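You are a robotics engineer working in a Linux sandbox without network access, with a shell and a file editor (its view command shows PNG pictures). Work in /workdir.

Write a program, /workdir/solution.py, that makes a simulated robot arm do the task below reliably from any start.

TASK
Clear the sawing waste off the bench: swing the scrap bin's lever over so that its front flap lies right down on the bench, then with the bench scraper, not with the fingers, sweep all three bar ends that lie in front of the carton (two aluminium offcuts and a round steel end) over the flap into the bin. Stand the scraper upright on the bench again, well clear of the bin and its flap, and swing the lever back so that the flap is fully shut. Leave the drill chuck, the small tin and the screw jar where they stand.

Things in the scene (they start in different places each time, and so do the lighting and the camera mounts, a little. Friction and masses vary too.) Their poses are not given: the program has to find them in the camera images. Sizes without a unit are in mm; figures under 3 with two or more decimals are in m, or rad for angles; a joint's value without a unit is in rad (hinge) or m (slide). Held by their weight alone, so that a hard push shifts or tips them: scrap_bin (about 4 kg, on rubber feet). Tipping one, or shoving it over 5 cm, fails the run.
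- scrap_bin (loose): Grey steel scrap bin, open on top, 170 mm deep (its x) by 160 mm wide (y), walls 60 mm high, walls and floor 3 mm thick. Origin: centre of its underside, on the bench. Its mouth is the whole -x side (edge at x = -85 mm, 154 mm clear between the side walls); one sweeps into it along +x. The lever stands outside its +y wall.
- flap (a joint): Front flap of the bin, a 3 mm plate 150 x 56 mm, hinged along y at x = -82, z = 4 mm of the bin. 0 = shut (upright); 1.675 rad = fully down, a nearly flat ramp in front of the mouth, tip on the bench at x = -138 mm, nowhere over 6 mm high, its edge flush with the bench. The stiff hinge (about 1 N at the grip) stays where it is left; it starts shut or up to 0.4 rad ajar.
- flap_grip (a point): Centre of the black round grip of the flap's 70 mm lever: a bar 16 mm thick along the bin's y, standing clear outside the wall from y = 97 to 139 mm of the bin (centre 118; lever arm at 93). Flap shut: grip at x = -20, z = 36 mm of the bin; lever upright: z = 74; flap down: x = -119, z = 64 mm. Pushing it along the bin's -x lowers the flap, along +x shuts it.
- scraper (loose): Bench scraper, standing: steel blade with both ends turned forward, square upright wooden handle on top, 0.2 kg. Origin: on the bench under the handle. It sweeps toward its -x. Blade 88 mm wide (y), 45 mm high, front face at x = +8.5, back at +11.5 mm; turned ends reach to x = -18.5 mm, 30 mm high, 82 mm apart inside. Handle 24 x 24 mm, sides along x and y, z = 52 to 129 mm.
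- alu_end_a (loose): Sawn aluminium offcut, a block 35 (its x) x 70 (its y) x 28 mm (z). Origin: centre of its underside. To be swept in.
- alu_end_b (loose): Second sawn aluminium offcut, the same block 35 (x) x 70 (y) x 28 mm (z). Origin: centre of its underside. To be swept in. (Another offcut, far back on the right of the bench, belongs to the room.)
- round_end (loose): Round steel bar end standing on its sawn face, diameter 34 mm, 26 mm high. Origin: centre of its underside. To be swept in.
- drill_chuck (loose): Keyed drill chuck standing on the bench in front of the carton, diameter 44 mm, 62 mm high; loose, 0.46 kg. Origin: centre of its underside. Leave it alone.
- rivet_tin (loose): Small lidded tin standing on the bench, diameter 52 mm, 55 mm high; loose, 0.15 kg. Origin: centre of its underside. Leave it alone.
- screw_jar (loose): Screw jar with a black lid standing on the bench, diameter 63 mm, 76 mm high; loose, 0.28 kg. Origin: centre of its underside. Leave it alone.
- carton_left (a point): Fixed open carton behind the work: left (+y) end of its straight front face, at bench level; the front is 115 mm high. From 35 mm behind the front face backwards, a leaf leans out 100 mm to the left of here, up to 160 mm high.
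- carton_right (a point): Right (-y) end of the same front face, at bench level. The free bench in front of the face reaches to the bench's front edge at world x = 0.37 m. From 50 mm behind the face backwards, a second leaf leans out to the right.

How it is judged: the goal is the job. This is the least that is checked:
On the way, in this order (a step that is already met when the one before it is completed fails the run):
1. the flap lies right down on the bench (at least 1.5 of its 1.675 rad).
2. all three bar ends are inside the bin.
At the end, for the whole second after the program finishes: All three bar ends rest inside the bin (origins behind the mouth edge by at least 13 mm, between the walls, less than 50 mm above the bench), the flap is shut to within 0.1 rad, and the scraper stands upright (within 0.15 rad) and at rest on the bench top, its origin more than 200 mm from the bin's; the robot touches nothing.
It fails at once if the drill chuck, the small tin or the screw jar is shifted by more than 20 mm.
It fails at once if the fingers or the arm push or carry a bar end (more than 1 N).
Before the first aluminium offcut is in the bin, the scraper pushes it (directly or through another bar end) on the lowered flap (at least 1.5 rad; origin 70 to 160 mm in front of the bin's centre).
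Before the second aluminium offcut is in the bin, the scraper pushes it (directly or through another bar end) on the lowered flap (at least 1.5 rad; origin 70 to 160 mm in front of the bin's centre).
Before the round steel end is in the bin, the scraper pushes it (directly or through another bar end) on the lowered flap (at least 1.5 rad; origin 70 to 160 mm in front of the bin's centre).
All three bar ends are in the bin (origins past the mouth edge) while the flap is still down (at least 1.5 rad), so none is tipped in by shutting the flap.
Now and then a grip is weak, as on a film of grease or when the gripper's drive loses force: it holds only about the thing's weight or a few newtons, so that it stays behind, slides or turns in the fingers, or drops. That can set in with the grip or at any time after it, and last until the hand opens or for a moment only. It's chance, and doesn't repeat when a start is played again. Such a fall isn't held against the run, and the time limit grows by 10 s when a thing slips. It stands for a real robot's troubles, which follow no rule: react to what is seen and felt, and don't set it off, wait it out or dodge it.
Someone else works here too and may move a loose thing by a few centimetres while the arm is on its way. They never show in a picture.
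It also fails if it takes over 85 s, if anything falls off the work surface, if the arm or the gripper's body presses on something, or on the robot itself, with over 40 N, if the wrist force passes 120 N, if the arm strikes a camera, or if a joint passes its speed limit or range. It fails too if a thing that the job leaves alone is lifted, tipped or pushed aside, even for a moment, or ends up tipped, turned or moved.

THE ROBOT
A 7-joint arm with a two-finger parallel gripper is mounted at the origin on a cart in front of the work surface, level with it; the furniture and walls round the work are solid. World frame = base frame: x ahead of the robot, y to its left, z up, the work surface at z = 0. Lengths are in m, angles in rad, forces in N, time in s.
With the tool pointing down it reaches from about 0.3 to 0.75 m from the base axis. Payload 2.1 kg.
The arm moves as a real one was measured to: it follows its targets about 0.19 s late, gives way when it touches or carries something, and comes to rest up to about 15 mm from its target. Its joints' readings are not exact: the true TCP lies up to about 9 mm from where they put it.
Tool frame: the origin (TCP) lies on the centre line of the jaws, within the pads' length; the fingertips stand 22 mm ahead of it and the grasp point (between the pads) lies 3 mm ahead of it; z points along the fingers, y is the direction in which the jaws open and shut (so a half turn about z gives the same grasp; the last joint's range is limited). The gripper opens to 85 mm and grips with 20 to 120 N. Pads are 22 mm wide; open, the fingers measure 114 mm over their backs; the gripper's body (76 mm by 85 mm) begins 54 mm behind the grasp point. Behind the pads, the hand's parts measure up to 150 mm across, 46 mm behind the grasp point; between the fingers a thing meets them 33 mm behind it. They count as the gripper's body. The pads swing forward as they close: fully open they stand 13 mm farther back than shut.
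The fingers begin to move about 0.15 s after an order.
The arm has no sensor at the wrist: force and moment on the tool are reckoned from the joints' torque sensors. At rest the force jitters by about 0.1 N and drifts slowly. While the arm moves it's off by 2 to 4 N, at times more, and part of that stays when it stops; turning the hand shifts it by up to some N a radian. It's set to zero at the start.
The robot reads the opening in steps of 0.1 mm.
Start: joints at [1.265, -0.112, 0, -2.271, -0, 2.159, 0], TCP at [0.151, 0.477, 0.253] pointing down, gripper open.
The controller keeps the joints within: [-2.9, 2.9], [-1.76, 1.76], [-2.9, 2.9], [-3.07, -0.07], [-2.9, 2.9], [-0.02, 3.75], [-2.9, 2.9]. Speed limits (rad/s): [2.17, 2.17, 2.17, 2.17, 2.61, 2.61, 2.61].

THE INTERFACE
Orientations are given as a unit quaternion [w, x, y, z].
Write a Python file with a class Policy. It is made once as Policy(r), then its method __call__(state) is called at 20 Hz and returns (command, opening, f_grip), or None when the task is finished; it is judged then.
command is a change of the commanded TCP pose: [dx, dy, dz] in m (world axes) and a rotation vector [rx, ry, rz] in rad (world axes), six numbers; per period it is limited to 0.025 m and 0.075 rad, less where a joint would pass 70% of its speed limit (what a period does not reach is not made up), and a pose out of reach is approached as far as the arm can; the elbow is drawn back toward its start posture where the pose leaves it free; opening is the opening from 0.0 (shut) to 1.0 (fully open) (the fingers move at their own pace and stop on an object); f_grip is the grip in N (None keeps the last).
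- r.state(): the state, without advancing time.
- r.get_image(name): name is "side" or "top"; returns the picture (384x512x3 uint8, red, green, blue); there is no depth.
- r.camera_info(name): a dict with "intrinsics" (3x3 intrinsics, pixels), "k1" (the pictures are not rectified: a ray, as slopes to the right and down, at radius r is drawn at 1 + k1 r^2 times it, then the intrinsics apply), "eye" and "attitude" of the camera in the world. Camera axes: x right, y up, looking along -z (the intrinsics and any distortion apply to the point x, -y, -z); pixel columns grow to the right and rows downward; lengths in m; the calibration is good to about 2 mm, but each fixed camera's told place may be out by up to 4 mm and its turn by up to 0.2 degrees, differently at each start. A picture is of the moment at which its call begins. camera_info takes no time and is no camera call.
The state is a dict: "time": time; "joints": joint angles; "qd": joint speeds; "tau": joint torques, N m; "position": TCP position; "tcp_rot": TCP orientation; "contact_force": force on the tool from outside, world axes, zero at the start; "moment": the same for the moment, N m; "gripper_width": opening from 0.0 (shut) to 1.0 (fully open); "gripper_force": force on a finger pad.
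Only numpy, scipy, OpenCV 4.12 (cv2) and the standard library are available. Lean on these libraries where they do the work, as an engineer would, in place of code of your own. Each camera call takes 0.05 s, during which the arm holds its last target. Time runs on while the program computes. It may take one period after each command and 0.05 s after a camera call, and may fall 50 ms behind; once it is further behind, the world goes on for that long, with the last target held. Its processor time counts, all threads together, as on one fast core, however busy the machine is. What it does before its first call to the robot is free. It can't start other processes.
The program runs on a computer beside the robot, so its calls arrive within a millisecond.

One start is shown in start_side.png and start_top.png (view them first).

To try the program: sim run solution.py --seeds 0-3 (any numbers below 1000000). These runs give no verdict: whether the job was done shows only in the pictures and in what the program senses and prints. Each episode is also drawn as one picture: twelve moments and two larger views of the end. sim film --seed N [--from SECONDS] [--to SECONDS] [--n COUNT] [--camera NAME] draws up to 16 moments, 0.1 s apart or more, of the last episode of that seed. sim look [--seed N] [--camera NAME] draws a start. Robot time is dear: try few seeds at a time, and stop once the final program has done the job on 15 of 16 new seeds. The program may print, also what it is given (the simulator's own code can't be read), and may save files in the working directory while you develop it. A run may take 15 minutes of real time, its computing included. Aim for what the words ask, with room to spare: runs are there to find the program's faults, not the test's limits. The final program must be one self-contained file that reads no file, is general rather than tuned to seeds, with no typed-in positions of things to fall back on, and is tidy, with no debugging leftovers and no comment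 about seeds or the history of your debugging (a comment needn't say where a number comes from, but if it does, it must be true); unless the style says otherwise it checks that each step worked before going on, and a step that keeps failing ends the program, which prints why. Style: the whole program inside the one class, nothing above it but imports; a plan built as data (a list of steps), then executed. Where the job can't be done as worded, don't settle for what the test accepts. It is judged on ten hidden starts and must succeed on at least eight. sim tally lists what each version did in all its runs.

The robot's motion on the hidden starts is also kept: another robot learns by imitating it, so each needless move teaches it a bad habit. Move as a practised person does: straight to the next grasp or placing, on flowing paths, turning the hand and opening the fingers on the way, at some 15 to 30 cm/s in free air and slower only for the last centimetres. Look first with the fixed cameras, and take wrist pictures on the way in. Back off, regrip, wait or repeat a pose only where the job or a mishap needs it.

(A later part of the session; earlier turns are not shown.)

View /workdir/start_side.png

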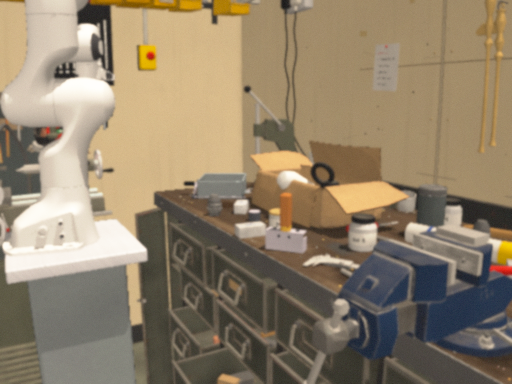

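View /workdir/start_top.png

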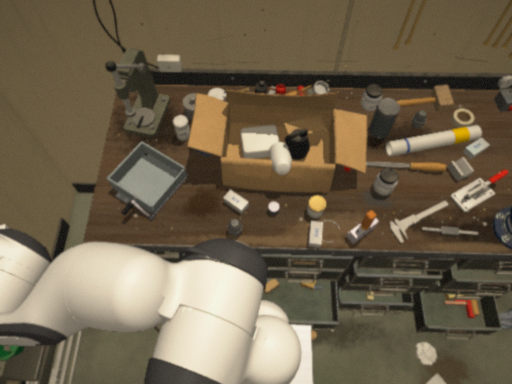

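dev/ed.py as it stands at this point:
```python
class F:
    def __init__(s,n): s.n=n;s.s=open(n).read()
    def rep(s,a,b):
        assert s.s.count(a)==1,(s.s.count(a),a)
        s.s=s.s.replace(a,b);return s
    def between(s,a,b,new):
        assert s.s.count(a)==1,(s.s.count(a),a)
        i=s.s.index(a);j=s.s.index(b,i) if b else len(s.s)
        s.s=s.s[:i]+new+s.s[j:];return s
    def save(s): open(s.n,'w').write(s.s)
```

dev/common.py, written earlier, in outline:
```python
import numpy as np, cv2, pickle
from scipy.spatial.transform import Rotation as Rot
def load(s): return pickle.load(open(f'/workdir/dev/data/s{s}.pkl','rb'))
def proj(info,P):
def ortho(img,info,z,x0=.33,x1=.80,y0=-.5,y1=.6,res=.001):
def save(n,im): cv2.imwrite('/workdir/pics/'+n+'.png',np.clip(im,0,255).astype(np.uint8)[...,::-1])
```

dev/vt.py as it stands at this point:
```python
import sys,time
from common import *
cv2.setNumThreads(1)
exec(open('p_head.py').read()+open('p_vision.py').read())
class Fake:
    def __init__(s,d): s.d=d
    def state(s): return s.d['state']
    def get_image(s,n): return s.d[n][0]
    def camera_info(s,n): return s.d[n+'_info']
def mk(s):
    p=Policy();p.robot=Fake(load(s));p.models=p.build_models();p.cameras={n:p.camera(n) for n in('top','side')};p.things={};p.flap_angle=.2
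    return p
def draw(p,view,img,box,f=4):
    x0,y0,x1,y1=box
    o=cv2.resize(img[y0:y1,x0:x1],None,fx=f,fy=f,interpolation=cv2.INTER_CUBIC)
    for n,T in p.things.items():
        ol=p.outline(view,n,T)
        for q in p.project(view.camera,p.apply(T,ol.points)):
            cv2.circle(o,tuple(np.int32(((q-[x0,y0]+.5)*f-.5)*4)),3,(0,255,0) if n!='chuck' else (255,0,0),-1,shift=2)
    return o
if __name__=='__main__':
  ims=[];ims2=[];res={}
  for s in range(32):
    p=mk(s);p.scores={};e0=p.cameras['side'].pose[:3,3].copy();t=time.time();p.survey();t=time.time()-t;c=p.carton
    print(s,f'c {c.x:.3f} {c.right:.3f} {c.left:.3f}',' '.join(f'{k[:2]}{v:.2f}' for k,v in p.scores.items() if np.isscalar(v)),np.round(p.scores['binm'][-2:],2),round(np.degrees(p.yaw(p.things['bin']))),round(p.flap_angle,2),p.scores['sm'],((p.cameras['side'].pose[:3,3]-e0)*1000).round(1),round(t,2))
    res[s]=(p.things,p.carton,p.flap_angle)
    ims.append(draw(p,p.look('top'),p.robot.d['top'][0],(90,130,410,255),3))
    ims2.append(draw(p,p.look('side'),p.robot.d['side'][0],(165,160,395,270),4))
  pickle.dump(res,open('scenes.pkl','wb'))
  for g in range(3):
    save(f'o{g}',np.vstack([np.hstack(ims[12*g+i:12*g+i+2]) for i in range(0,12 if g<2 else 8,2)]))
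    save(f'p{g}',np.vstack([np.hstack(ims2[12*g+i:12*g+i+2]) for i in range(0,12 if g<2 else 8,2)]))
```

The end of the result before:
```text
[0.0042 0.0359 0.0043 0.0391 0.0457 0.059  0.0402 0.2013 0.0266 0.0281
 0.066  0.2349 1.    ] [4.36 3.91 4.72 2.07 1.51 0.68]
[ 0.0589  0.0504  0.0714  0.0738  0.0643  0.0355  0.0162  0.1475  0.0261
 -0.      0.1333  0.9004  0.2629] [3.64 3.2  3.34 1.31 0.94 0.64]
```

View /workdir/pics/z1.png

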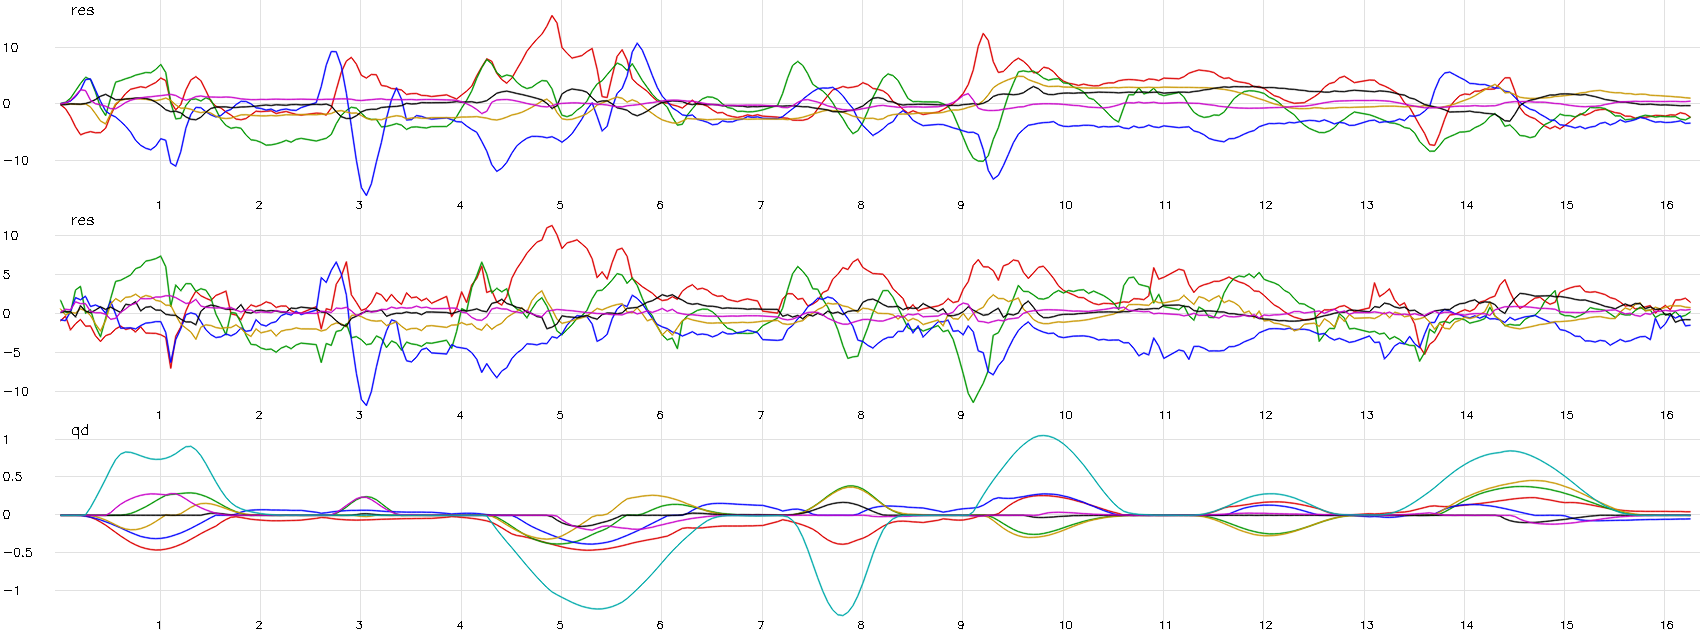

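```bash
cd /workdir/dev; python3 - <<'E'
s=open('idfit.py').read()
s=s[:s.index('def model')]+'''
def Ed(d):
    Cd=np.c_[[np.interp(t-d,t,C[:,k]) for k in range(3)]].T;Yd=np.interp(t-d,t,Y)
    return np.c_[Cd-P,(Rot.from_euler('xyz',np.c_[Y*0+np.pi,Y*0,Yd])*Rm.inv()).as_rotvec()]
def sg(eps):
    s=np.zeros(7);S=[]
    for i in range(len(t)):
        dq=QD[i]*.05
        s=np.sign(dq)+(s-np.sign(dq))*np.exp(-np.abs(dq)/eps);S.append(s)
    return np.array(S)
pan=[]
for mode in (0,1):
  best=None
  for d in (0,.025,.05,.075,.1,.125,.15):
   for eps in (.0003,.001,.003):
    S=sg(eps)
    K=np.einsum('nij,i,nik->njk',J,np.array([750,750,750,15,15,15.]),J)+np.diag([40,30,50,25,35,25,10])
    G=J if mode==0 else J@np.linalg.inv(K)
    V=np.einsum('nij,nj->ni',J,QD);A=np.einsum('nij,nj->ni',J,QDD)
    cols=[G[:,:,k]*S[:,k,None] for k in range(7)]+[G[:,:,k]*QD[:,k,None] for k in range(7)]+[V,A*[1,1,1,0,0,0]]+[np.tile([0,0,1,0,0,0],(len(t),1))]
    M=np.stack([(c*W).ravel() for c in cols],1);y=(Ed(d)*W).ravel()
    x=np.linalg.lstsq(M,y,rcond=None)[0];r=(M@x-y).reshape(-1,6)
    if best is None or r.std()<best[0]: best=(r.std(),d,eps,x,r)
  print(best[:3],best[3].round(4),best[4].std(0).round(2));pan.append(('r',t,best[4]))
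plot('z1',pan)
'''
exec(s)
E
```

```text
(np.float64(1.9902308488590328), 0.15, 0.0003) [ 0.0006  0.0074  0.0021  0.0076  0.0219  0.0037  0.0168 -0.0212  0.0578
 -0.0416  0.0522 -0.0834  0.1518 -0.0139  0.1018  0.006   0.0027] [2.3  2.22 2.47 1.48 1.19 0.33]
(np.float64(1.6514140679052924), 0.15, 0.0003) [-6.17000e-01  9.83100e-01  1.43500e+00  1.52800e+00  1.50730e+00
  5.52600e-01  5.96300e-01  9.41700e-01  6.16280e+00 -1.03611e+01
  3.49290e+00 -2.61490e+00  1.70950e+00  1.57000e-01  7.98000e-02
  6.60000e-03  2.70000e-03] [2.03 1.92 1.17 1.27 1.39 0.36]
```

```bash
cd /workdir/dev; python3 - <<'E'
s=open('idfit.py').read()
s=s[:s.index('def model')]+'''
def Ed(d):
    Cd=np.c_[[np.interp(t-d,t,C[:,k]) for k in range(3)]].T;Yd=np.interp(t-d,t,Y)
    return np.c_[Cd-P,(Rot.from_euler('xyz',np.c_[Y*0+np.pi,Y*0,Yd])*Rm.inv()).as_rotvec()]
V=np.einsum('nij,nj->ni',J,QD);A=np.gradient(V,t,axis=0)
QP=np.einsum('nij,nj->ni',np.linalg.pinv(J),V)
def sg(eps):
    s=np.zeros(7);S=[]
    for i in range(len(t)):
        dq=QP[i]*.05
        s=np.sign(dq)+(s-np.sign(dq))*np.exp(-np.abs(dq)/eps);S.append(s)
    return np.array(S)
pan=[]
for d in (.1,.125,.15,.175,.2):
   for eps in (.0005,.002):
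    S=sg(eps);G=J
    grp=[[0,2],[1],[3],[4],[5],[6]]
    cols=[sum(G[:,:,k]*S[:,k,None] for k in g) for g in grp]+[sum(G[:,:,k]*QP[:,k,None] for k in g) for g in grp]+[A*[1,1,1,0,0,0]]+[np.tile([0,0,1,0,0,0],(len(t),1))]
    M=np.stack([(c*W).ravel() for c in cols],1);y=(Ed(d)*W).ravel()
    x=np.linalg.lstsq(M,y,rcond=None)[0];r=(M@x-y).reshape(-1,6)
    print(d,eps,x.round(3),r.std(0).round(2))
'''
exec(s)
E
```

```text
0.1 0.0005 [0.001 0.004 0.006 0.013 0.003 0.008 0.118 0.216 0.206 0.161 0.304 0.148
 0.013 0.003] [2.37 2.27 2.82 1.79 1.28 0.55]
0.1 0.002 [0.001 0.004 0.005 0.015 0.003 0.011 0.119 0.218 0.206 0.15  0.304 0.144
 0.014 0.003] [2.45 2.26 2.8  1.75 1.31 0.52]
0.125 0.0005 [0.001 0.004 0.006 0.014 0.003 0.008 0.095 0.194 0.182 0.12  0.278 0.123
 0.011 0.003] [2.28 2.2  2.67 1.76 1.26 0.51]
0.125 0.002 [0.001 0.004 0.006 0.016 0.003 0.011 0.096 0.195 0.182 0.109 0.279 0.12
 0.011 0.003] [2.33 2.18 2.66 1.71 1.28 0.49]
0.15 0.0005 [0.    0.004 0.006 0.015 0.004 0.008 0.072 0.171 0.158 0.078 0.253 0.098
 0.008 0.003] [2.23 2.16 2.54 1.74 1.24 0.52]
0.15 0.002 [0.    0.004 0.006 0.016 0.003 0.011 0.073 0.171 0.157 0.068 0.253 0.095
 0.008 0.003] [2.24 2.13 2.54 1.67 1.25 0.49]
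0.175 0.0005 [0.    0.004 0.006 0.015 0.004 0.008 0.048 0.148 0.133 0.044 0.228 0.073
 0.006 0.003] [2.25 2.14 2.43 1.71 1.22 0.55]
0.175 0.002 [0.    0.004 0.006 0.017 0.004 0.011 0.049 0.147 0.132 0.033 0.227 0.07
 0.007 0.003] [2.22 2.1  2.44 1.64 1.23 0.52]
0.2 0.0005 [0.    0.004 0.006 0.016 0.004 0.009 0.025 0.124 0.109 0.009 0.203 0.048
 0.005 0.003] [2.3  2.15 2.33 1.69 1.2  0.58]
0.2 0.002 [ 0.     0.004  0.007  0.017  0.004  0.011  0.025  0.123  0.106 -0.003
  0.201  0.044  0.005  0.003] [2.23 2.09 2.35 1.61 1.21 0.55]
```

```bash
cd /workdir/dev; cat > p_plan.py <<'E'

    # ------------------------------------------------------------------ planning the sweeps

    def in_bin_frame(self, name):
        return (np.linalg.inv(self.things["bin"]) @ self.things[name])[:3, 3]

    def in_bin(self, name):
        x, y, _ = self.in_bin_frame(name)
        return -0.066 < x < 0.085 and abs(y) < 0.077

    def obstacles(self, piece):
        """Rows of x, y, radius and wanted clearance for all that a sweep has to miss."""
        rows = [(*self.things[name][:2, 3], self.RADIUS[name], 0.024) for name in self.GUARDED]
        for name in self.PIECES:
            if name != piece and not self.in_bin(name):
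                spots = [(0, 0, 0)] if name == "round" else [(0, -0.02, 0), (0, 0, 0), (0, 0.02, 0)]
                rows += [(x, y, 0.02, 0.010) for x, y, _ in self.apply(self.things[name], spots)]
        walls = [(x, y, 0) for x in (-0.085, -0.06, -0.035, -0.01, 0.015) for y in (-0.08, 0.08)]
        lever = [(-0.119, 0.093, 0), (-0.119, 0.13, 0)]
        rows += [(x, y, 0.003, 0.012) for x, y, _ in self.apply(self.things["bin"], walls + lever)]
        rows += [(self.carton.x + 0.005, y, 0.005, 0.008) for y in (self.carton.left, self.carton.right)]
        return np.array(rows)

    def resting_place(self, piece, depth):
        """Where in the bin a piece is to end up: behind it the earlier ones, blocks to one side and the
        round end to the other, so that there is room even if both blocks come in end first."""
        filled = min([0.080] + [self.in_bin_frame(name)[0] - self.half_depth(name) for name in self.PIECES
                                if name != piece and self.in_bin(name)])
        side = 1 if self.things["chuck"][0, 3] > (self.BENCH_EDGE + self.carton.x) / 2 else -1
        return max(filled - 0.006 - depth, -0.064 + depth), side * (-0.02 if piece == "round" else 0.016)

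    def half_depth(self, name):
        """Half a piece's extent along the bin."""
        turn = self.yaw(self.things[name]) - self.yaw(self.things["bin"])
        return 0.017 if name == "round" else 0.0175 * abs(np.cos(turn)) + 0.035 * abs(np.sin(turn))

    def plan_sweep(self, piece):
        """The best of the ways to take a piece squarely on one of its faces and steer it into the bin."""
        ahead = self.apply(self.things["bin"], [-0.138, 0, 0]) - self.things[piece][:3, 3]
        ahead = np.arctan2(ahead[1], ahead[0]) if np.linalg.norm(ahead) > 0.08 else self.yaw(self.things["bin"])
        if piece == "round":
            return self.shape_sweep(piece, Record(heading=ahead, skew=1.5, depth=0.017, width=0.017, gap=0.016,
                                                  play=0.008, bend=0.04))
        ways = []
        for quarter, way in enumerate((Record(depth=0.0175, width=0.035, gap=0.036, play=0.0006, bend=0.035),
                                       Record(depth=0.035, width=0.0175, gap=0.014, play=0.005, bend=0.07))):
            off = self.wrap(self.yaw(self.things[piece]) + quarter * np.pi / 2 - ahead, np.pi)
            if abs(off) < (1.25, 0.9)[quarter]:
                way.heading, way.skew = ahead + off, 0.05
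                ways.append(self.shape_sweep(piece, way))
        return min(ways, key=lambda sweep: sweep.cost + 3 * (sweep.depth > 0.02))

    def shape_sweep(self, piece, way):
        """Optimise a spline of the piece's place and the scraper's heading for clearance and easy steering."""
        start, bin_pose = self.things[piece][:2, 3], self.things["bin"]
        goal = self.apply(bin_pose, [*self.resting_place(piece, way.depth), 0])[:2]
        obstacles = self.obstacles(piece)
        corners = self.apply(bin_pose, [(-0.138, -0.075, 0), (-0.138, 0.075, 0)])
        corners = np.c_[corners[:, :2], np.zeros(2), np.full(2, 0.010)]

        via = [start]
        for x, y, radius, _ in sorted(obstacles[:len(self.GUARDED)], key=lambda row: row[1]):
            if start[1] + 0.04 < y < goal[1]:
                front, rear = (self.BENCH_EDGE - 0.01, x - radius), (x + radius, self.carton.x)
                via.append([np.mean(max(front, rear, key=np.diff)), y])
        mouth = self.apply(bin_pose, [-0.12, 0, 0])[:2]
        via = np.array(via + [mouth] * int(self.in_bin_frame(piece)[0] < -0.15) + [goal])
        run = np.r_[0, np.cumsum(np.linalg.norm(np.diff(via, axis=0), axis=1))]
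        count, samples = 6 + int(run[-1] / 0.07), 60
        knots = np.r_[0, 0, 0, np.linspace(0, 1, count - 2), 1, 1, 1]
        basis = BSpline(knots, np.eye(count), 3)(np.linspace(0, 1, samples))
        guess = np.c_[[np.interp(np.convolve(knots[1:-1], np.ones(3) / 3, "valid") * run[-1], run, axis)
                       for axis in via.T]]
        headings = np.arctan2(*np.gradient(guess, axis=1)[::-1])
        headings[0] = way.heading
        first = np.r_[guess[0, 1:-1], guess[1, 1:-1], 0.1 * headings[:-1], 0]

        def unpack(values):
            xs, ys, turns, shift = np.split(values, np.cumsum([count - 2, count - 2, count - 1]), 1)
            one = np.ones((len(values), 1))
            place = (np.hstack([start[0] * one, xs, goal[0] * one]) @ basis.T
                     + 1j * np.hstack([start[1] * one, ys, goal[1] * one]) @ basis.T)
            heading = np.hstack([10 * turns, self.yaw(bin_pose) * one]) @ basis.T
            origin = place + np.exp(1j * heading) * (0.0085 - way.depth + 1j * shift)
            origin = np.c_[origin[:, 0] - way.gap * np.exp(1j * heading[:, 0]), origin]
            return place, heading, origin, shift

        def crowding(centre, heading, half_length, half_width, rows):
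            local = (rows[:, 0] + 1j * rows[:, 1] - centre[..., None]) * np.exp(-1j * heading)[..., None]
            along, across = np.abs(local.real) - half_length, np.abs(local.imag) - half_width
            gap = np.hypot(np.maximum(along, 0), np.maximum(across, 0)) + np.minimum(np.maximum(along, across), 0)
            return np.maximum(rows[:, 3] + rows[:, 2] - gap, 0).max(-1)

        def residuals(values):
            place, heading, origin, shift = unpack(values)
            facing = np.c_[heading[:, 0], heading]
            blade = origin + 0.0035 * np.exp(1j * facing)
            reach = blade.real + 0.015 * np.abs(np.cos(facing)) + 0.044 * np.abs(np.sin(facing))
            beside = np.clip((self.carton.left + 0.04 - blade.imag) / 0.03, 0, 1) * np.clip(
                (blade.imag - self.carton.right + 0.04) / 0.03, 0, 1)
            tight = np.c_[crowding(blade, facing, 0.015, 0.044, obstacles),
                          beside * np.maximum(reach + 0.008 - self.carton.x, 0)]
            tight[:, [0, samples + 1]] *= 2
            step = np.diff(place) * np.exp(-0.5j * (heading[:, 1:] + heading[:, :-1]))
            length = np.maximum(step.real, 0.2 * run[-1] / samples)
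            return np.c_[tight / 0.008,
                         crowding(place, heading, way.depth, way.width, np.vstack([obstacles, corners])) / 0.008,
                         np.maximum(self.BENCH_EDGE + 0.045 - place.real, 0) / 0.02,
                         step.imag / np.sqrt(length) * way.bend / 0.0013,
                         np.diff(heading) / np.sqrt(length) * way.bend * 6,
                         (step.real * samples / run[-1] - 1) * 0.4,
                         (heading[:, 0] - way.heading) / way.skew, shift / way.play]

        def jacobian(values):
            rows = residuals(values + np.vstack([np.zeros(len(values)), 1e-6 * np.eye(len(values))]))
            return (rows[1:] - rows[0]).T / 1e-6

        best = least_squares(lambda values: residuals(values[None])[0], first, jacobian, x_scale=0.01,
                             max_nfev=14, ftol=0.005)
        place, heading, origin, _ = (part[0] for part in unpack(best.x[None]))
        blade = np.c_[origin.real, origin.imag, np.r_[heading[0], heading] - np.pi]
        turn = heading[-1] + (np.pi / 2 if way.depth > 0.02 else 0)
        return Record(cost=best.cost, depth=way.depth, blade=blade, end=self.flat(*goal, turn, 0.003), place=place, heading=heading, skew=heading[0]-way.heading)
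E
python3 - <<'E'
from ed import F
F('p_head.py').rep('    RADIUS','    GUARDED = ("chuck", "tin", "jar")\n    RADIUS').save()
E
cat > pt.py <<'E'
import time,sys
from common import *
exec(open('p_head.py').read()+open('p_vision.py').read()+open('p_plan.py').read())
scenes=pickle.load(open('scenes.pkl','rb'))
BOX=[(8.5,11.5,-44,44),(-18.5,8.5,-44,-41),(-18.5,8.5,41,44)]
def cross(a,b): return (np.conj(a)*b).imag
def push(p,name,sw,N=40,seed=0,sig=.003):
    """quasi-static pushing with errors; returns min clearances and final piece pose in scraper frame"""
    g=np.random.default_rng(seed);T=p.things[name]
    err=g.normal(0,sig,N)+1j*g.normal(0,sig,N);eyaw=g.normal(0,.03,N);mu=g.uniform(.2,.9,N)
    c=np.full(N,T[0,3]+1j*T[1,3]);th=p.yaw(T)+g.normal(0,.03,N);rnd=name=='round';c2=(.0115 if rnd else .0205)**2
    b=sw.blade;s=np.r_[0,np.cumsum(np.hypot(np.hypot(*np.diff(b[:,:2],axis=0).T),.04*np.diff(b[:,2])))];u=np.arange(0,s[-1],.001)
    B=np.c_[[np.interp(u,s,b[:,k]) for k in range(3)]].T
    cor=np.array([.0175+.035j,.0175-.035j,-.0175+.035j,-.0175-.035j]);tips=np.array([-.0185+.0425j,-.0185-.0425j])
    clear=np.full(N,1.);cart=np.full(N,1.);edge=np.full(N,1.);land=None;prev=None
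    for k,(x,y,a) in enumerate(B):
        o=x+1j*y+err;R=np.exp(1j*(a+eyaw))
        if prev is None: prev=(o,R)
        c0,th0=c.copy(),th.copy()
        for it in range(3):
            for j in range(6):
                E=np.exp(1j*th)
                if j<4:
                    if rnd:
                        if j==3: continue
                        pt=c+.017*R*[1,1j,-1j][j]
                    else: pt=c+cor[j]*E
                    l=(pt-o)/R;d1=np.where((abs(l.imag)<.044)&(l.real<.014),l.real-.0085,-1);d2=np.where((l.real>-.0185)&(l.real<.011)&(abs(l.imag)<.0428),abs(l.imag)-.041,-1)
                    pen=np.maximum(d1,d2);n=np.where(d1>d2,-R,-1j*R*np.sign(l.imag))
                else:
                    pt=o+tips[j-4]*R;l=(pt-c)/E
                    if rnd: pen=.0185-abs(l);n=-l/abs(l)*E
                    else:
                        dx,dy=.019-abs(l.real),.0365-abs(l.imag);pen=np.minimum(dx,dy);n=np.where(dx<dy,-np.sign(l.real)*E,-1j*np.sign(l.imag)*E)
                if k==0 and it==0: land=(pen>.0005) if land is None else land|(pen>.0005)
                pen=np.clip(pen,0,.003)
                if not pen.any(): continue
                r=pt-c;tn=1j*n;rn,rt=cross(r,n),cross(r,tn)
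                slip=(np.conj(tn)*((pt-(prev[0]+(pt-o)/R*prev[1]))-(c-c0+1j*r*(th-th0)))).real
                A,Bb,D=1+rn*rn/c2,rn*rt/c2,1+rt*rt/c2;det=A*D-Bb*Bb
                fn=(D*pen-Bb*slip)/det;ft=(A*slip-Bb*pen)/det
                sl=(abs(ft)>mu*fn);m=mu*np.sign(ft);fn=np.where(sl,pen/np.maximum(A+Bb*m,.3),fn);ft=np.where(sl,m*fn,ft)
                fn*=pen>0;ft*=pen>0
                c=c+fn*n+ft*tn;th=th+(fn*rn+ft*rt)/c2
        prev=(o,R)
        if k%3==0:
          for gname in p.GUARDED:
            q=p.things[gname];q=q[0,3]+1j*q[1,3];l=(q-o)/R+.0035
            d=np.hypot(np.maximum(abs(l.real)-.015,0),np.maximum(abs(l.imag)-.044,0));l=(q-c)/np.exp(1j*th)
            d=np.minimum(d,abs(l)-.017 if rnd else np.hypot(np.maximum(abs(l.real)-.0175,0),np.maximum(abs(l.imag)-.035,0)))
            clear=np.minimum(clear,d-p.RADIUS[gname])
          for z in (.0115+.044j,.0115-.044j,-.0185+.044j,-.0185-.044j):
            w=o+z*R;cart=np.minimum(cart,np.where((w.imag<p.carton.left)&(w.imag>p.carton.right),p.carton.x-w.real,1))
          edge=np.minimum(edge,c.real-.37)
    l=(c-o)/R
    return clear,cart,edge,l,p.wrap(th-np.angle(R),np.pi),land
ims=[];sim=len(sys.argv)>1
for s,(things,carton,_) in scenes.items():
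    p=Policy();p.things=dict(things);p.carton=carton;p.models=p.build_models()
    im=np.full((230,620,3),255,np.uint8);px=lambda q:np.int32(np.c_[(.45-q[...,1].ravel())/.0013,(.65-q[...,0].ravel())/.0013]*8)
    def poly(T,sol,col): cv2.polylines(im,[px(p.apply(T,sol.low))],True,col,1,cv2.LINE_AA,3)
    order=sorted(p.PIECES,key=lambda n:-things[n][1,3])
    for n,col in zip(order,[(255,150,150),(150,220,150),(150,150,255)]):
        t=time.time();sw=p.plan_sweep(n);t=time.time()-t
        for b in sw.blade[[0]+list(range(1,61,5))+[60]]:
            for sol in p.models['scraper'].solids[:3]: poly(p.flat(*b),sol,col)
        out=f'{s} {n[:5]} d{sw.depth*1e3:.0f} cost {sw.cost:.1f} h0 {np.degrees(sw.heading[0]):.0f} skew {np.degrees(sw.skew):.0f} t{t:.2f}'
        if sim:
            cl,ca,ed,l,th,land=push(p,n,sw)
            out+=f' | clear {np.median(cl)*1e3:.0f}/{cl.min()*1e3:.0f} cart {np.median(ca)*1e3:.0f} edge {ed.min()*1e3:.0f} lost {((l.real<-.045)|(abs(l.imag)>.035)).sum()} land {land.sum()} askew {(abs(p.wrap(th,np.pi/2))>.2).sum() if n!="round" else ""}'
        print(out)
        p.things[n]=sw.end;poly(sw.end,p.models[n].solids[0],(200,100,0))
    for n,T in things.items():
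        if n not in('flap','scraper'):
            for sol in p.models[n].solids[:4 if n=='bin' else 2]: poly(T,sol,(0,0,0))
    poly(things['bin'],Record(low=np.array([[-.138,-.075,0],[-.138,.075,0],[-.085,.075,0],[-.085,-.075,0]])),(0,0,0))
    cv2.polylines(im,[px(np.array([[carton.x,carton.left],[carton.x,carton.right]])),px(np.array([[.37,.5],[.37,-.4]]))],False,(0,0,0),1,8,3)
    cv2.putText(im,str(s),(590,20),0,.5,(0,0,0));ims.append(im)
for g in range(2): save(f'o{g}',np.vstack([np.hstack(ims[15*g+i:15*g+i+3]) for i in range(0,15,3)]))
E
export OMP_NUM_THREADS=1 OPENBLAS_NUM_THREADS=1; time python3 pt.py 1
```

View /workdir/pics/o0.png

```text
0 block d18 cost 32.7 h0 48 skew 12 t0.05 | clear -1/-5 cart -0 edge 106 lost 0 land 0 askew 3
0 round d17 cost 4.8 h0 70 skew -21 t0.04 | clear 16/9 cart 2 edge 110 lost 0 land 0 askew 
0 block d18 cost 8.9 h0 85 skew 1 t0.04 | clear 10/6 cart 1 edge 35 lost 0 land 0 askew 0
1 block d18 cost 1.2 h0 40 skew 0 t0.03 | clear 21/16 cart 87 edge 41 lost 0 land 0 askew 1
1 round d17 cost 0.4 h0 116 skew 35 t0.03 | clear 24/18 cart 36 edge 35 lost 0 land 0 askew 
1 block d35 cost 6.5 h0 122 skew -3 t0.05 | clear 16/9 cart 2 edge 37 lost 0 land 0 askew 0
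2 block d35 cost 3.9 h0 33 skew 1 t0.04 | clear 21/15 cart 78 edge 58 lost 0 land 0 askew 0
2 round d17 cost 0.5 h0 150 skew 53 t0.02 | clear 23/17 cart 7 edge 34 lost 0 land 0 askew 
2 block d18 cost 7.3 h0 134 skew -1 t0.07 | clear 21/15 cart -5 edge 44 lost 0 land 0 askew 1
3 block d18 cost 4.3 h0 102 skew -4 t0.01 | clear 22/16 cart -1 edge 118 lost 0 land 0 askew 1
3 round d17 cost 0.2 h0 60 skew -25 t0.03 | clear 23/17 cart 8 edge 80 lost 0 land 0 askew 
3 block d35 cost 4.8 h0 31 skew 1 t0.06 | clear 19/14 cart 8 edge 38 lost 0 land 0 askew 0
4 block d35 cost 7.7 h0 69 skew 3 t0.04 | clear 15/10 cart 3 edge 118 lost 0 land 0 askew 0
4 round d17 cost 2.3 h0 73 skew -16 t0.04 | clear 19/12 cart 4 edge 101 lost 0 land 0 askew 
4 block d35 cost 11.4 h0 131 skew -2 t0.05 | clear 13/6 cart -0 edge 93 lost 0 land 0 askew 0
5 block d35 cost 27.9 h0 124 skew -6 t0.04 | clear 8/2 cart -8 edge 105 lost 0 land 0 askew 18
5 round d17 cost 4.7 h0 85 skew -6 t0.05 | clear 15/9 cart 3 edge 117 lost 0 land 0 askew 
5 block d18 cost 5.8 h0 68 skew 2 t0.05 | clear 14/8 cart 4 edge 119 lost 0 land 0 askew 0
6 block d18 cost 0.0 h0 88 skew -0 t0.03 | clear 26/21 cart 92 edge 47 lost 0 land 0 askew 0
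6 round d17 cost 0.2 h0 101 skew 19 t0.02 | clear 24/20 cart 70 edge 46 lost 0 land 0 askew 
6 block d35 cost 2.4 h0 57 skew 1 t0.05 | clear 21/15 cart 92 edge 39 lost 0 land 0 askew 0
7 block d35 cost 1.9 h0 38 skew 1 t0.05 | clear 22/17 cart 73 edge 53 lost 0 land 0 askew 0
7 round d17 cost 0.2 h0 112 skew 23 t0.04 | clear 23/17 cart 29 edge 43 lost 0 land 0 askew 
7 block d35 cost 1.4 h0 83 skew 0 t0.02 | clear 21/17 cart 84 edge 34 lost 0 land 0 askew 0
8 block d18 cost 8.0 h0 69 skew 4 t0.03 | clear 11/5 cart 4 edge 125 lost 0 land 0 askew 0
8 round d17 cost 1.7 h0 59 skew -25 t0.05 | clear 19/13 cart 4 edge 85 lost 0 land 0 askew 
8 block d18 cost 6.0 h0 97 skew -2 t0.04 | clear 12/7 cart 5 edge 32 lost 0 land 0 askew 1
9 block d18 cost 2.1 h0 33 skew 1 t0.05 | clear 20/16 cart 87 edge 55 lost 0 land 0 askew 1
9 round d17 cost 0.9 h0 161 skew 73 t0.04 | clear 24/19 cart 7 edge 38 lost 0 land 0 askew 
9 block d35 cost 6.0 h0 54 skew 1 t0.05 | clear 17/12 cart 88 edge 43 lost 0 land 0 askew 0
10 block d35 cost 6.4 h0 87 skew 1 t0.04 | clear 14/8 cart 3 edge 126 lost 0 land 0 askew 0
10 round d17 cost 6.0 h0 42 skew -39 t0.04 | clear 16/9 cart 2 edge 79 lost 0 land 0 askew 
10 block d35 cost 11.3 h0 69 skew 3 t0.07 | clear 13/7 cart 4 edge 115 lost 0 land 0 askew 0
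11 block d35 cost 4.0 h0 91 skew -2 t0.04 | clear 18/11 cart 4 edge 98 lost 0 land 0 askew 0
11 round d17 cost 2.4 h0 65 skew -28 t0.04 | clear 19/13 cart 4 edge 92 lost 0 land 0 askew 
11 block d18 cost 4.0 h0 73 skew 0 t0.03 | clear 18/13 cart 4 edge 23 lost 0 land 0 askew 0
12 block d35 cost 2.6 h0 75 skew 1 t0.03 | clear 20/16 cart 89 edge 51 lost 0 land 0 askew 0
12 round d17 cost 0.6 h0 158 skew 62 t0.03 | clear 24/18 cart 7 edge 26 lost 0 land 0 askew 
12 block d18 cost 4.0 h0 42 skew 1 t0.05 | clear 12/7 cart 91 edge 32 lost 0 land 0 askew 1
13 block d35 cost 7.9 h0 82 skew 2 t0.03 | clear 16/9 cart 1 edge 133 lost 0 land 0 askew 0
13 round d17 cost 4.9 h0 92 skew 0 t0.05 | clear 15/8 cart 3 edge 125 lost 0 land 0 askew 
13 block d18 cost 13.0 h0 108 skew -4 t0.04 | clear 11/4 cart 2 edge 33 lost 0 land 0 askew 1
14 block d35 cost 0.9 h0 101 skew -1 t0.06 | clear 22/17 cart 84 edge 46 lost 0 land 0 askew 0
14 round d17 cost 0.4 h0 113 skew 32 t0.02 | clear 24/19 cart 34 edge 39 lost 0 land 0 askew 
14 block d18 cost 6.4 h0 117 skew -4 t0.02 | clear 20/14 cart -4 edge 44 lost 0 land 0 askew 0
15 block d35 cost 7.4 h0 96 skew -2 t0.04 | clear 11/5 cart 3 edge 126 lost 0 land 0 askew 0
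15 round d17 cost 5.5 h0 52 skew -36 t0.03 | clear 15/9 cart 2 edge 91 lost 0 land 0 askew 
15 block d35 cost 6.9 h0 65 skew 0 t0.04 | clear 15/8 cart 2 edge 28 lost 0 land 0 askew 0
16 block d18 cost 2.8 h0 40 skew 0 t0.03 | clear 20/9 cart 96 edge 40 lost 0 land 0 askew 1
16 round d17 cost 0.4 h0 117 skew 30 t0.02 | clear 24/18 cart 32 edge 33 lost 0 land 0 askew 
16 block d35 cost 5.7 h0 39 skew 1 t0.04 | clear 16/10 cart 81 edge 37 lost 0 land 0 askew 0
17 block d18 cost 0.5 h0 107 skew -1 t0.06 | clear 22/16 cart 86 edge 38 lost 0 land 0 askew 0
17 round d17 cost 0.4 h0 117 skew 32 t0.03 | clear 24/18 cart 36 edge 34 lost 0 land 0 askew 
17 block d18 cost 5.0 h0 106 skew -1 t0.03 | clear 8/1 cart 16 edge 36 lost 0 land 0 askew 0
18 block d18 cost 2.7 h0 16 skew 1 t0.05 | clear 20/15 cart 87 edge 45 lost 0 land 0 askew 0
18 round d17 cost 0.3 h0 115 skew 21 t0.02 | clear 22/17 cart 15 edge 34 lost 0 land 0 askew 
18 block d35 cost 8.3 h0 43 skew 2 t0.06 | clear 15/12 cart 89 edge 37 lost 0 land 0 askew 0
19 block d35 cost 2.8 h0 45 skew 1 t0.05 | clear 21/16 cart 83 edge 57 lost 0 land 0 askew 0
19 round d17 cost 0.3 h0 121 skew 28 t0.03 | clear 23/18 cart 18 edge 38 lost 0 land 0 askew 
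19 block d18 cost 4.6 h0 50 skew 0 t0.02 | clear 16/12 cart 91 edge 31 lost 0 land 0 askew 1
20 block d18 cost 2.3 h0 90 skew -2 t0.02 | clear 16/11 cart 87 edge 46 lost 0 land 0 askew 1
20 round d17 cost 0.3 h0 118 skew 30 t0.02 | clear 24/18 cart 33 edge 33 lost 0 land 0 askew 
20 block d18 cost 1.5 h0 73 skew 0 t0.03 | clear 19/14 cart 88 edge 28 lost 0 land 0 askew 0
21 block d35 cost 3.6 h0 92 skew -2 t0.03 | clear 18/12 cart 4 edge 140 lost 0 land 0 askew 0
21 round d17 cost 2.2 h0 63 skew -23 t0.03 | clear 19/12 cart 4 edge 94 lost 0 land 0 askew 
21 block d35 cost 4.6 h0 50 skew 1 t0.06 | clear 17/12 cart 4 edge 41 lost 0 land 0 askew 0
22 block d18 cost 0.9 h0 43 skew 0 t0.02 | clear 22/17 cart 81 edge 51 lost 0 land 0 askew 1
22 round d17 cost 0.1 h0 94 skew 16 t0.02 | clear 24/19 cart 76 edge 48 lost 0 land 0 askew 
22 block d18 cost 0.9 h0 106 skew -0 t0.03 | clear 18/11 cart 8 edge 50 lost 0 land 0 askew 0
23 block d18 cost 0.1 h0 101 skew -0 t0.02 | clear 23/17 cart 83 edge 47 lost 0 land 0 askew 0
23 round d17 cost 0.3 h0 119 skew 31 t0.03 | clear 23/17 cart 35 edge 41 lost 0 land 0 askew 
23 block d35 cost 4.2 h0 46 skew 1 t0.04 | clear 19/15 cart 87 edge 32 lost 0 land 0 askew 0
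24 block d18 cost 13.6 h0 102 skew -7 t0.02 | clear 16/9 cart -7 edge 118 lost 0 land 0 askew 2
24 round d17 cost 3.4 h0 76 skew -15 t0.05 | clear 17/11 cart 2 edge 107 lost 0 land 0 askew 
24 block d35 cost 4.9 h0 97 skew -0 t0.04 | clear 16/10 cart 3 edge 108 lost 0 land 0 askew 0
25 block d18 cost 6.7 h0 73 skew 3 t0.02 | clear 12/6 cart 5 edge 103 lost 0 land 0 askew 0
25 round d17 cost 1.1 h0 74 skew -18 t0.03 | clear 20/13 cart 6 edge 102 lost 0 land 0 askew 
25 block d35 cost 1.9 h0 82 skew 0 t0.03 | clear 20/13 cart 6 edge 112 lost 0 land 0 askew 0
26 block d18 cost 0.8 h0 43 skew 0 t0.04 | clear 22/17 cart 84 edge 42 lost 0 land 0 askew 1
26 round d17 cost 0.5 h0 127 skew 40 t0.04 | clear 23/17 cart 17 edge 34 lost 0 land 0 askew 
26 block d35 cost 0.6 h0 101 skew 0 t0.02 | clear 21/15 cart 12 edge 38 lost 0 land 0 askew 0
27 block d35 cost 3.1 h0 40 skew 1 t0.04 | clear 21/16 cart 74 edge 59 lost 0 land 0 askew 0
27 round d17 cost 0.1 h0 95 skew 16 t0.02 | clear 24/19 cart 80 edge 48 lost 0 land 0 askew 
27 block d35 cost 1.3 h0 77 skew 1 t0.02 | clear 21/15 cart 9 edge 44 lost 0 land 0 askew 0
28 block d35 cost 18.3 h0 117 skew -6 t0.07 | clear 10/4 cart -6 edge 117 lost 0 land 0 askew 0
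28 round d17 cost 3.5 h0 49 skew -34 t0.04 | clear 18/11 cart 3 edge 73 lost 0 land 0 askew 
28 block d18 cost 6.2 h0 77 skew 1 t0.03 | clear 11/7 cart 3 edge 38 lost 0 land 0 askew 0
29 block d35 cost 16.2 h0 117 skew -5 t0.05 | clear 14/7 cart -6 edge 104 lost 0 land 0 askew 0
29 round d17 cost 1.4 h0 74 skew -17 t0.03 | clear 20/14 cart 5 edge 90 lost 0 land 0 askew 
29 block d18 cost 13.1 h0 43 skew 1 t0.06 | clear 15/5 cart 5 edge 20 lost 0 land 0 askew 2
30 block d35 cost 3.5 h0 80 skew 2 t0.04 | clear 19/13 cart 3 edge 126 lost 0 land 0 askew 0
30 round d17 cost 2.6 h0 34 skew -46 t0.05 | clear 19/13 cart 4 edge 59 lost 0 land 0 askew 
30 block d35 cost 5.7 h0 68 skew 3 t0.05 | clear 17/11 cart 6 edge 113 lost 0 land 0 askew 0
31 block d18 cost 2.4 h0 11 skew 0 t0.08 | clear 23/17 cart 86 edge 52 lost 0 land 0 askew 1
31 round d17 cost 0.5 h0 127 skew 43 t0.04 | clear 23/17 cart 27 edge 35 lost 0 land 0 askew 
31 block d35 cost 2.9 h0 88 skew 1 t0.03 | clear 19/13 cart 17 edge 32 lost 0 land 0 askew 0

real	0m28.893s
user	0m27.846s
sys	0m0.911s
```

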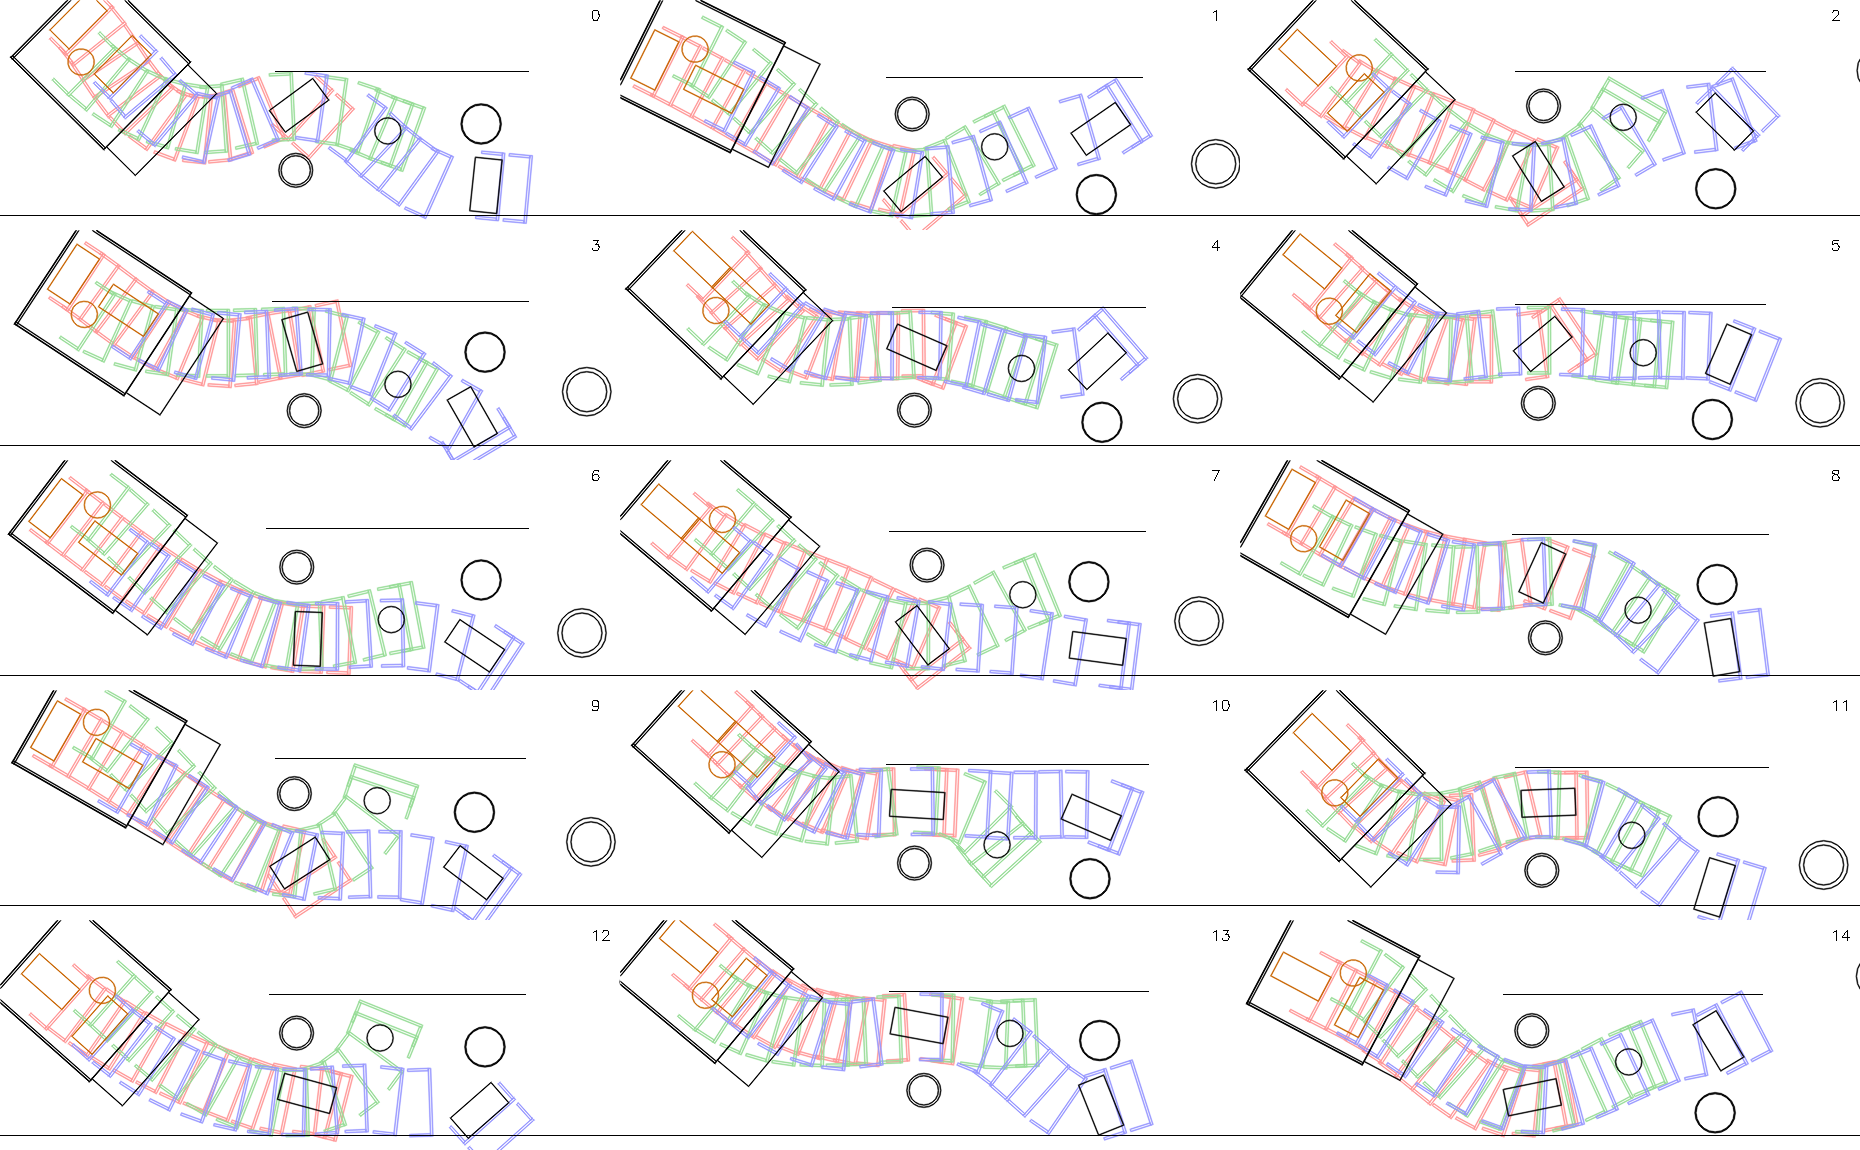

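```bash
cd /workdir/dev; python3 - <<'E'
from ed import F
f=F('p_plan.py')
f.rep("gap=0.036, play=0.0006, bend=0.035)","gap=0.035, play=0.0006, bend=0.035, skew=0.2)").rep("play=0.005, bend=0.07)","play=0.005, bend=0.07, skew=0.05)")
f.rep("way.heading, way.skew = ahead + off, 0.05","way.heading = ahead + off").rep("(1.25, 0.9)","(1.3, 0.9)")
f.rep('''(heading[:, 0] - way.heading) / way.skew, shift''','''(heading[:, 0] - way.heading) / way.skew,
                         np.maximum(np.abs(heading[:, 0] - way.heading) - 4 * way.skew, 0) / 0.02, shift''')
f.save()
E
export OMP_NUM_THREADS=1 OPENBLAS_NUM_THREADS=1; time python3 pt.py 1 | grep block
```

```text
0 block d18 cost 11.1 h0 76 skew 39 t0.05 | clear 16/10 cart -0 edge 101 lost 0 land 0 askew 31
0 block d18 cost 8.5 h0 89 skew 5 t0.04 | clear 10/6 cart 1 edge 34 lost 0 land 0 askew 0
1 block d18 cost 1.1 h0 46 skew 6 t0.03 | clear 21/17 cart 87 edge 41 lost 0 land 0 askew 0
1 block d35 cost 6.5 h0 122 skew -3 t0.05 | clear 16/9 cart 2 edge 37 lost 0 land 0 askew 0
2 block d18 cost 3.9 h0 96 skew -27 t0.05 | clear 18/13 cart 81 edge 57 lost 0 land 0 askew 23
2 block d18 cost 4.4 h0 112 skew -23 t0.06 | clear 19/13 cart 4 edge 43 lost 0 land 0 askew 17
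3 block d18 cost 0.9 h0 93 skew -13 t0.02 | clear 23/17 cart 6 edge 120 lost 0 land 0 askew 4
3 block d18 cost 7.2 h0 85 skew -35 t0.06 | clear 16/11 cart 8 edge 38 lost 0 land 0 askew 31
4 block d35 cost 7.7 h0 69 skew 3 t0.04 | clear 15/10 cart 3 edge 118 lost 0 land 0 askew 0
4 block d35 cost 11.4 h0 131 skew -2 t0.06 | clear 13/6 cart -0 edge 93 lost 0 land 0 askew 0
5 block d18 cost 12.9 h0 83 skew 43 t0.04 | clear 11/5 cart 3 edge 109 lost 0 land 0 askew 36
5 block d18 cost 5.2 h0 74 skew 7 t0.04 | clear 16/9 cart 2 edge 117 lost 0 land 0 askew 1
6 block d18 cost 0.0 h0 87 skew -0 t0.04 | clear 26/21 cart 92 edge 47 lost 0 land 0 askew 0
6 block d35 cost 2.4 h0 57 skew 1 t0.06 | clear 21/15 cart 92 edge 39 lost 0 land 0 askew 0
7 block d18 cost 2.3 h0 106 skew -20 t0.05 | clear 20/13 cart 78 edge 45 lost 0 land 0 askew 13
7 block d35 cost 1.4 h0 83 skew 0 t0.02 | clear 21/17 cart 84 edge 34 lost 0 land 0 askew 0
8 block d18 cost 3.1 h0 86 skew 21 t0.02 | clear 17/11 cart 5 edge 122 lost 0 land 0 askew 11
8 block d18 cost 5.1 h0 92 skew -8 t0.03 | clear 12/8 cart 5 edge 34 lost 0 land 0 askew 2
9 block d18 cost 1.5 h0 36 skew 4 t0.05 | clear 23/18 cart 88 edge 52 lost 0 land 0 askew 1
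9 block d35 cost 6.0 h0 54 skew 1 t0.08 | clear 17/12 cart 88 edge 43 lost 0 land 0 askew 0
10 block d35 cost 6.4 h0 87 skew 1 t0.04 | clear 14/8 cart 3 edge 126 lost 0 land 0 askew 0
10 block d35 cost 11.3 h0 69 skew 3 t0.07 | clear 13/7 cart 4 edge 115 lost 0 land 0 askew 0
11 block d35 cost 4.0 h0 91 skew -2 t0.04 | clear 18/11 cart 4 edge 98 lost 0 land 0 askew 0
11 block d18 cost 4.0 h0 74 skew 1 t0.03 | clear 18/13 cart 4 edge 23 lost 0 land 0 askew 0
12 block d35 cost 2.6 h0 75 skew 1 t0.03 | clear 20/16 cart 89 edge 51 lost 0 land 0 askew 0
12 block d18 cost 3.8 h0 46 skew 5 t0.05 | clear 12/7 cart 91 edge 32 lost 0 land 0 askew 0
13 block d35 cost 7.9 h0 82 skew 2 t0.06 | clear 16/9 cart 1 edge 133 lost 0 land 0 askew 0
13 block d18 cost 7.7 h0 92 skew -19 t0.03 | clear 13/9 cart 2 edge 38 lost 0 land 0 askew 11
14 block d18 cost 2.5 h0 17 skew 6 t0.06 | clear 22/17 cart 85 edge 47 lost 0 land 0 askew 2
14 block d18 cost 1.8 h0 103 skew -18 t0.03 | clear 21/15 cart 6 edge 44 lost 0 land 0 askew 9
15 block d35 cost 7.4 h0 96 skew -2 t0.04 | clear 11/5 cart 3 edge 126 lost 0 land 0 askew 0
15 block d35 cost 6.9 h0 65 skew 0 t0.04 | clear 15/8 cart 2 edge 28 lost 0 land 0 askew 0
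16 block d18 cost 2.8 h0 44 skew 4 t0.04 | clear 20/15 cart 95 edge 38 lost 0 land 0 askew 0
16 block d35 cost 5.7 h0 39 skew 1 t0.05 | clear 16/10 cart 81 edge 37 lost 0 land 0 askew 0
17 block d18 cost 0.4 h0 104 skew -3 t0.05 | clear 23/17 cart 88 edge 34 lost 0 land 0 askew 1
17 block d18 cost 4.6 h0 99 skew -7 t0.04 | clear 9/2 cart 21 edge 36 lost 0 land 0 askew 1
18 block d18 cost 2.3 h0 25 skew 9 t0.06 | clear 20/16 cart 87 edge 45 lost 0 land 0 askew 1
18 block d18 cost 7.6 h0 102 skew -29 t0.06 | clear 12/7 cart 82 edge 33 lost 0 land 0 askew 25
19 block d35 cost 2.8 h0 45 skew 1 t0.04 | clear 21/16 cart 83 edge 57 lost 0 land 0 askew 0
19 block d18 cost 4.5 h0 54 skew 4 t0.02 | clear 16/12 cart 91 edge 30 lost 0 land 0 askew 1
20 block d18 cost 1.5 h0 84 skew -7 t0.03 | clear 17/12 cart 86 edge 47 lost 0 land 0 askew 2
20 block d18 cost 1.5 h0 75 skew 2 t0.03 | clear 19/14 cart 88 edge 28 lost 0 land 0 askew 0
21 block d35 cost 3.6 h0 92 skew -2 t0.03 | clear 18/12 cart 4 edge 140 lost 0 land 0 askew 0
21 block d35 cost 4.6 h0 50 skew 1 t0.08 | clear 17/12 cart 4 edge 41 lost 0 land 0 askew 0
22 block d18 cost 0.8 h0 48 skew 5 t0.03 | clear 22/18 cart 81 edge 51 lost 0 land 0 askew 0
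22 block d18 cost 0.9 h0 103 skew -4 t0.03 | clear 18/12 cart 11 edge 50 lost 0 land 0 askew 1
23 block d18 cost 0.1 h0 99 skew -2 t0.02 | clear 23/18 cart 85 edge 46 lost 0 land 0 askew 1
23 block d18 cost 6.1 h0 105 skew -30 t0.05 | clear 17/12 cart 87 edge 29 lost 0 land 0 askew 24
24 block d18 cost 4.2 h0 90 skew -19 t0.03 | clear 17/10 cart 2 edge 119 lost 0 land 0 askew 12
24 block d35 cost 4.9 h0 97 skew -0 t0.04 | clear 16/10 cart 3 edge 108 lost 0 land 0 askew 0
25 block d18 cost 2.8 h0 87 skew 18 t0.02 | clear 17/10 cart 6 edge 98 lost 0 land 0 askew 6
25 block d35 cost 1.9 h0 82 skew 0 t0.03 | clear 20/13 cart 6 edge 112 lost 0 land 0 askew 0
26 block d18 cost 0.7 h0 48 skew 5 t0.03 | clear 22/17 cart 84 edge 42 lost 0 land 0 askew 0
26 block d35 cost 0.6 h0 101 skew 0 t0.02 | clear 21/15 cart 12 edge 38 lost 0 land 0 askew 0
27 block d18 cost 6.0 h0 96 skew -33 t0.03 | clear 17/12 cart 81 edge 59 lost 0 land 0 askew 27
27 block d35 cost 1.3 h0 77 skew 1 t0.03 | clear 21/15 cart 9 edge 44 lost 0 land 0 askew 0
28 block d18 cost 20.6 h0 15 skew -18 t0.08 | clear 3/-4 cart 1 edge 111 lost 0 land 0 askew 11
28 block d18 cost 5.9 h0 80 skew 3 t0.04 | clear 12/7 cart 3 edge 37 lost 0 land 0 askew 0
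29 block d35 cost 16.2 h0 117 skew -5 t0.05 | clear 14/7 cart -6 edge 104 lost 0 land 0 askew 0
29 block d18 cost 12.4 h0 53 skew 11 t0.07 | clear 15/11 cart 5 edge 19 lost 0 land 0 askew 0
30 block d35 cost 3.5 h0 80 skew 2 t0.04 | clear 19/13 cart 3 edge 126 lost 0 land 0 askew 0
30 block d35 cost 5.7 h0 68 skew 3 t0.06 | clear 17/11 cart 6 edge 113 lost 0 land 0 askew 0
31 block d18 cost 2.3 h0 15 skew 4 t0.07 | clear 23/17 cart 87 edge 52 lost 0 land 0 askew 1
31 block d35 cost 2.9 h0 88 skew 1 t0.03 | clear 19/13 cart 17 edge 32 lost 0 land 0 askew 0

real	0m29.631s
user	0m28.698s
sys	0m0.911s
```

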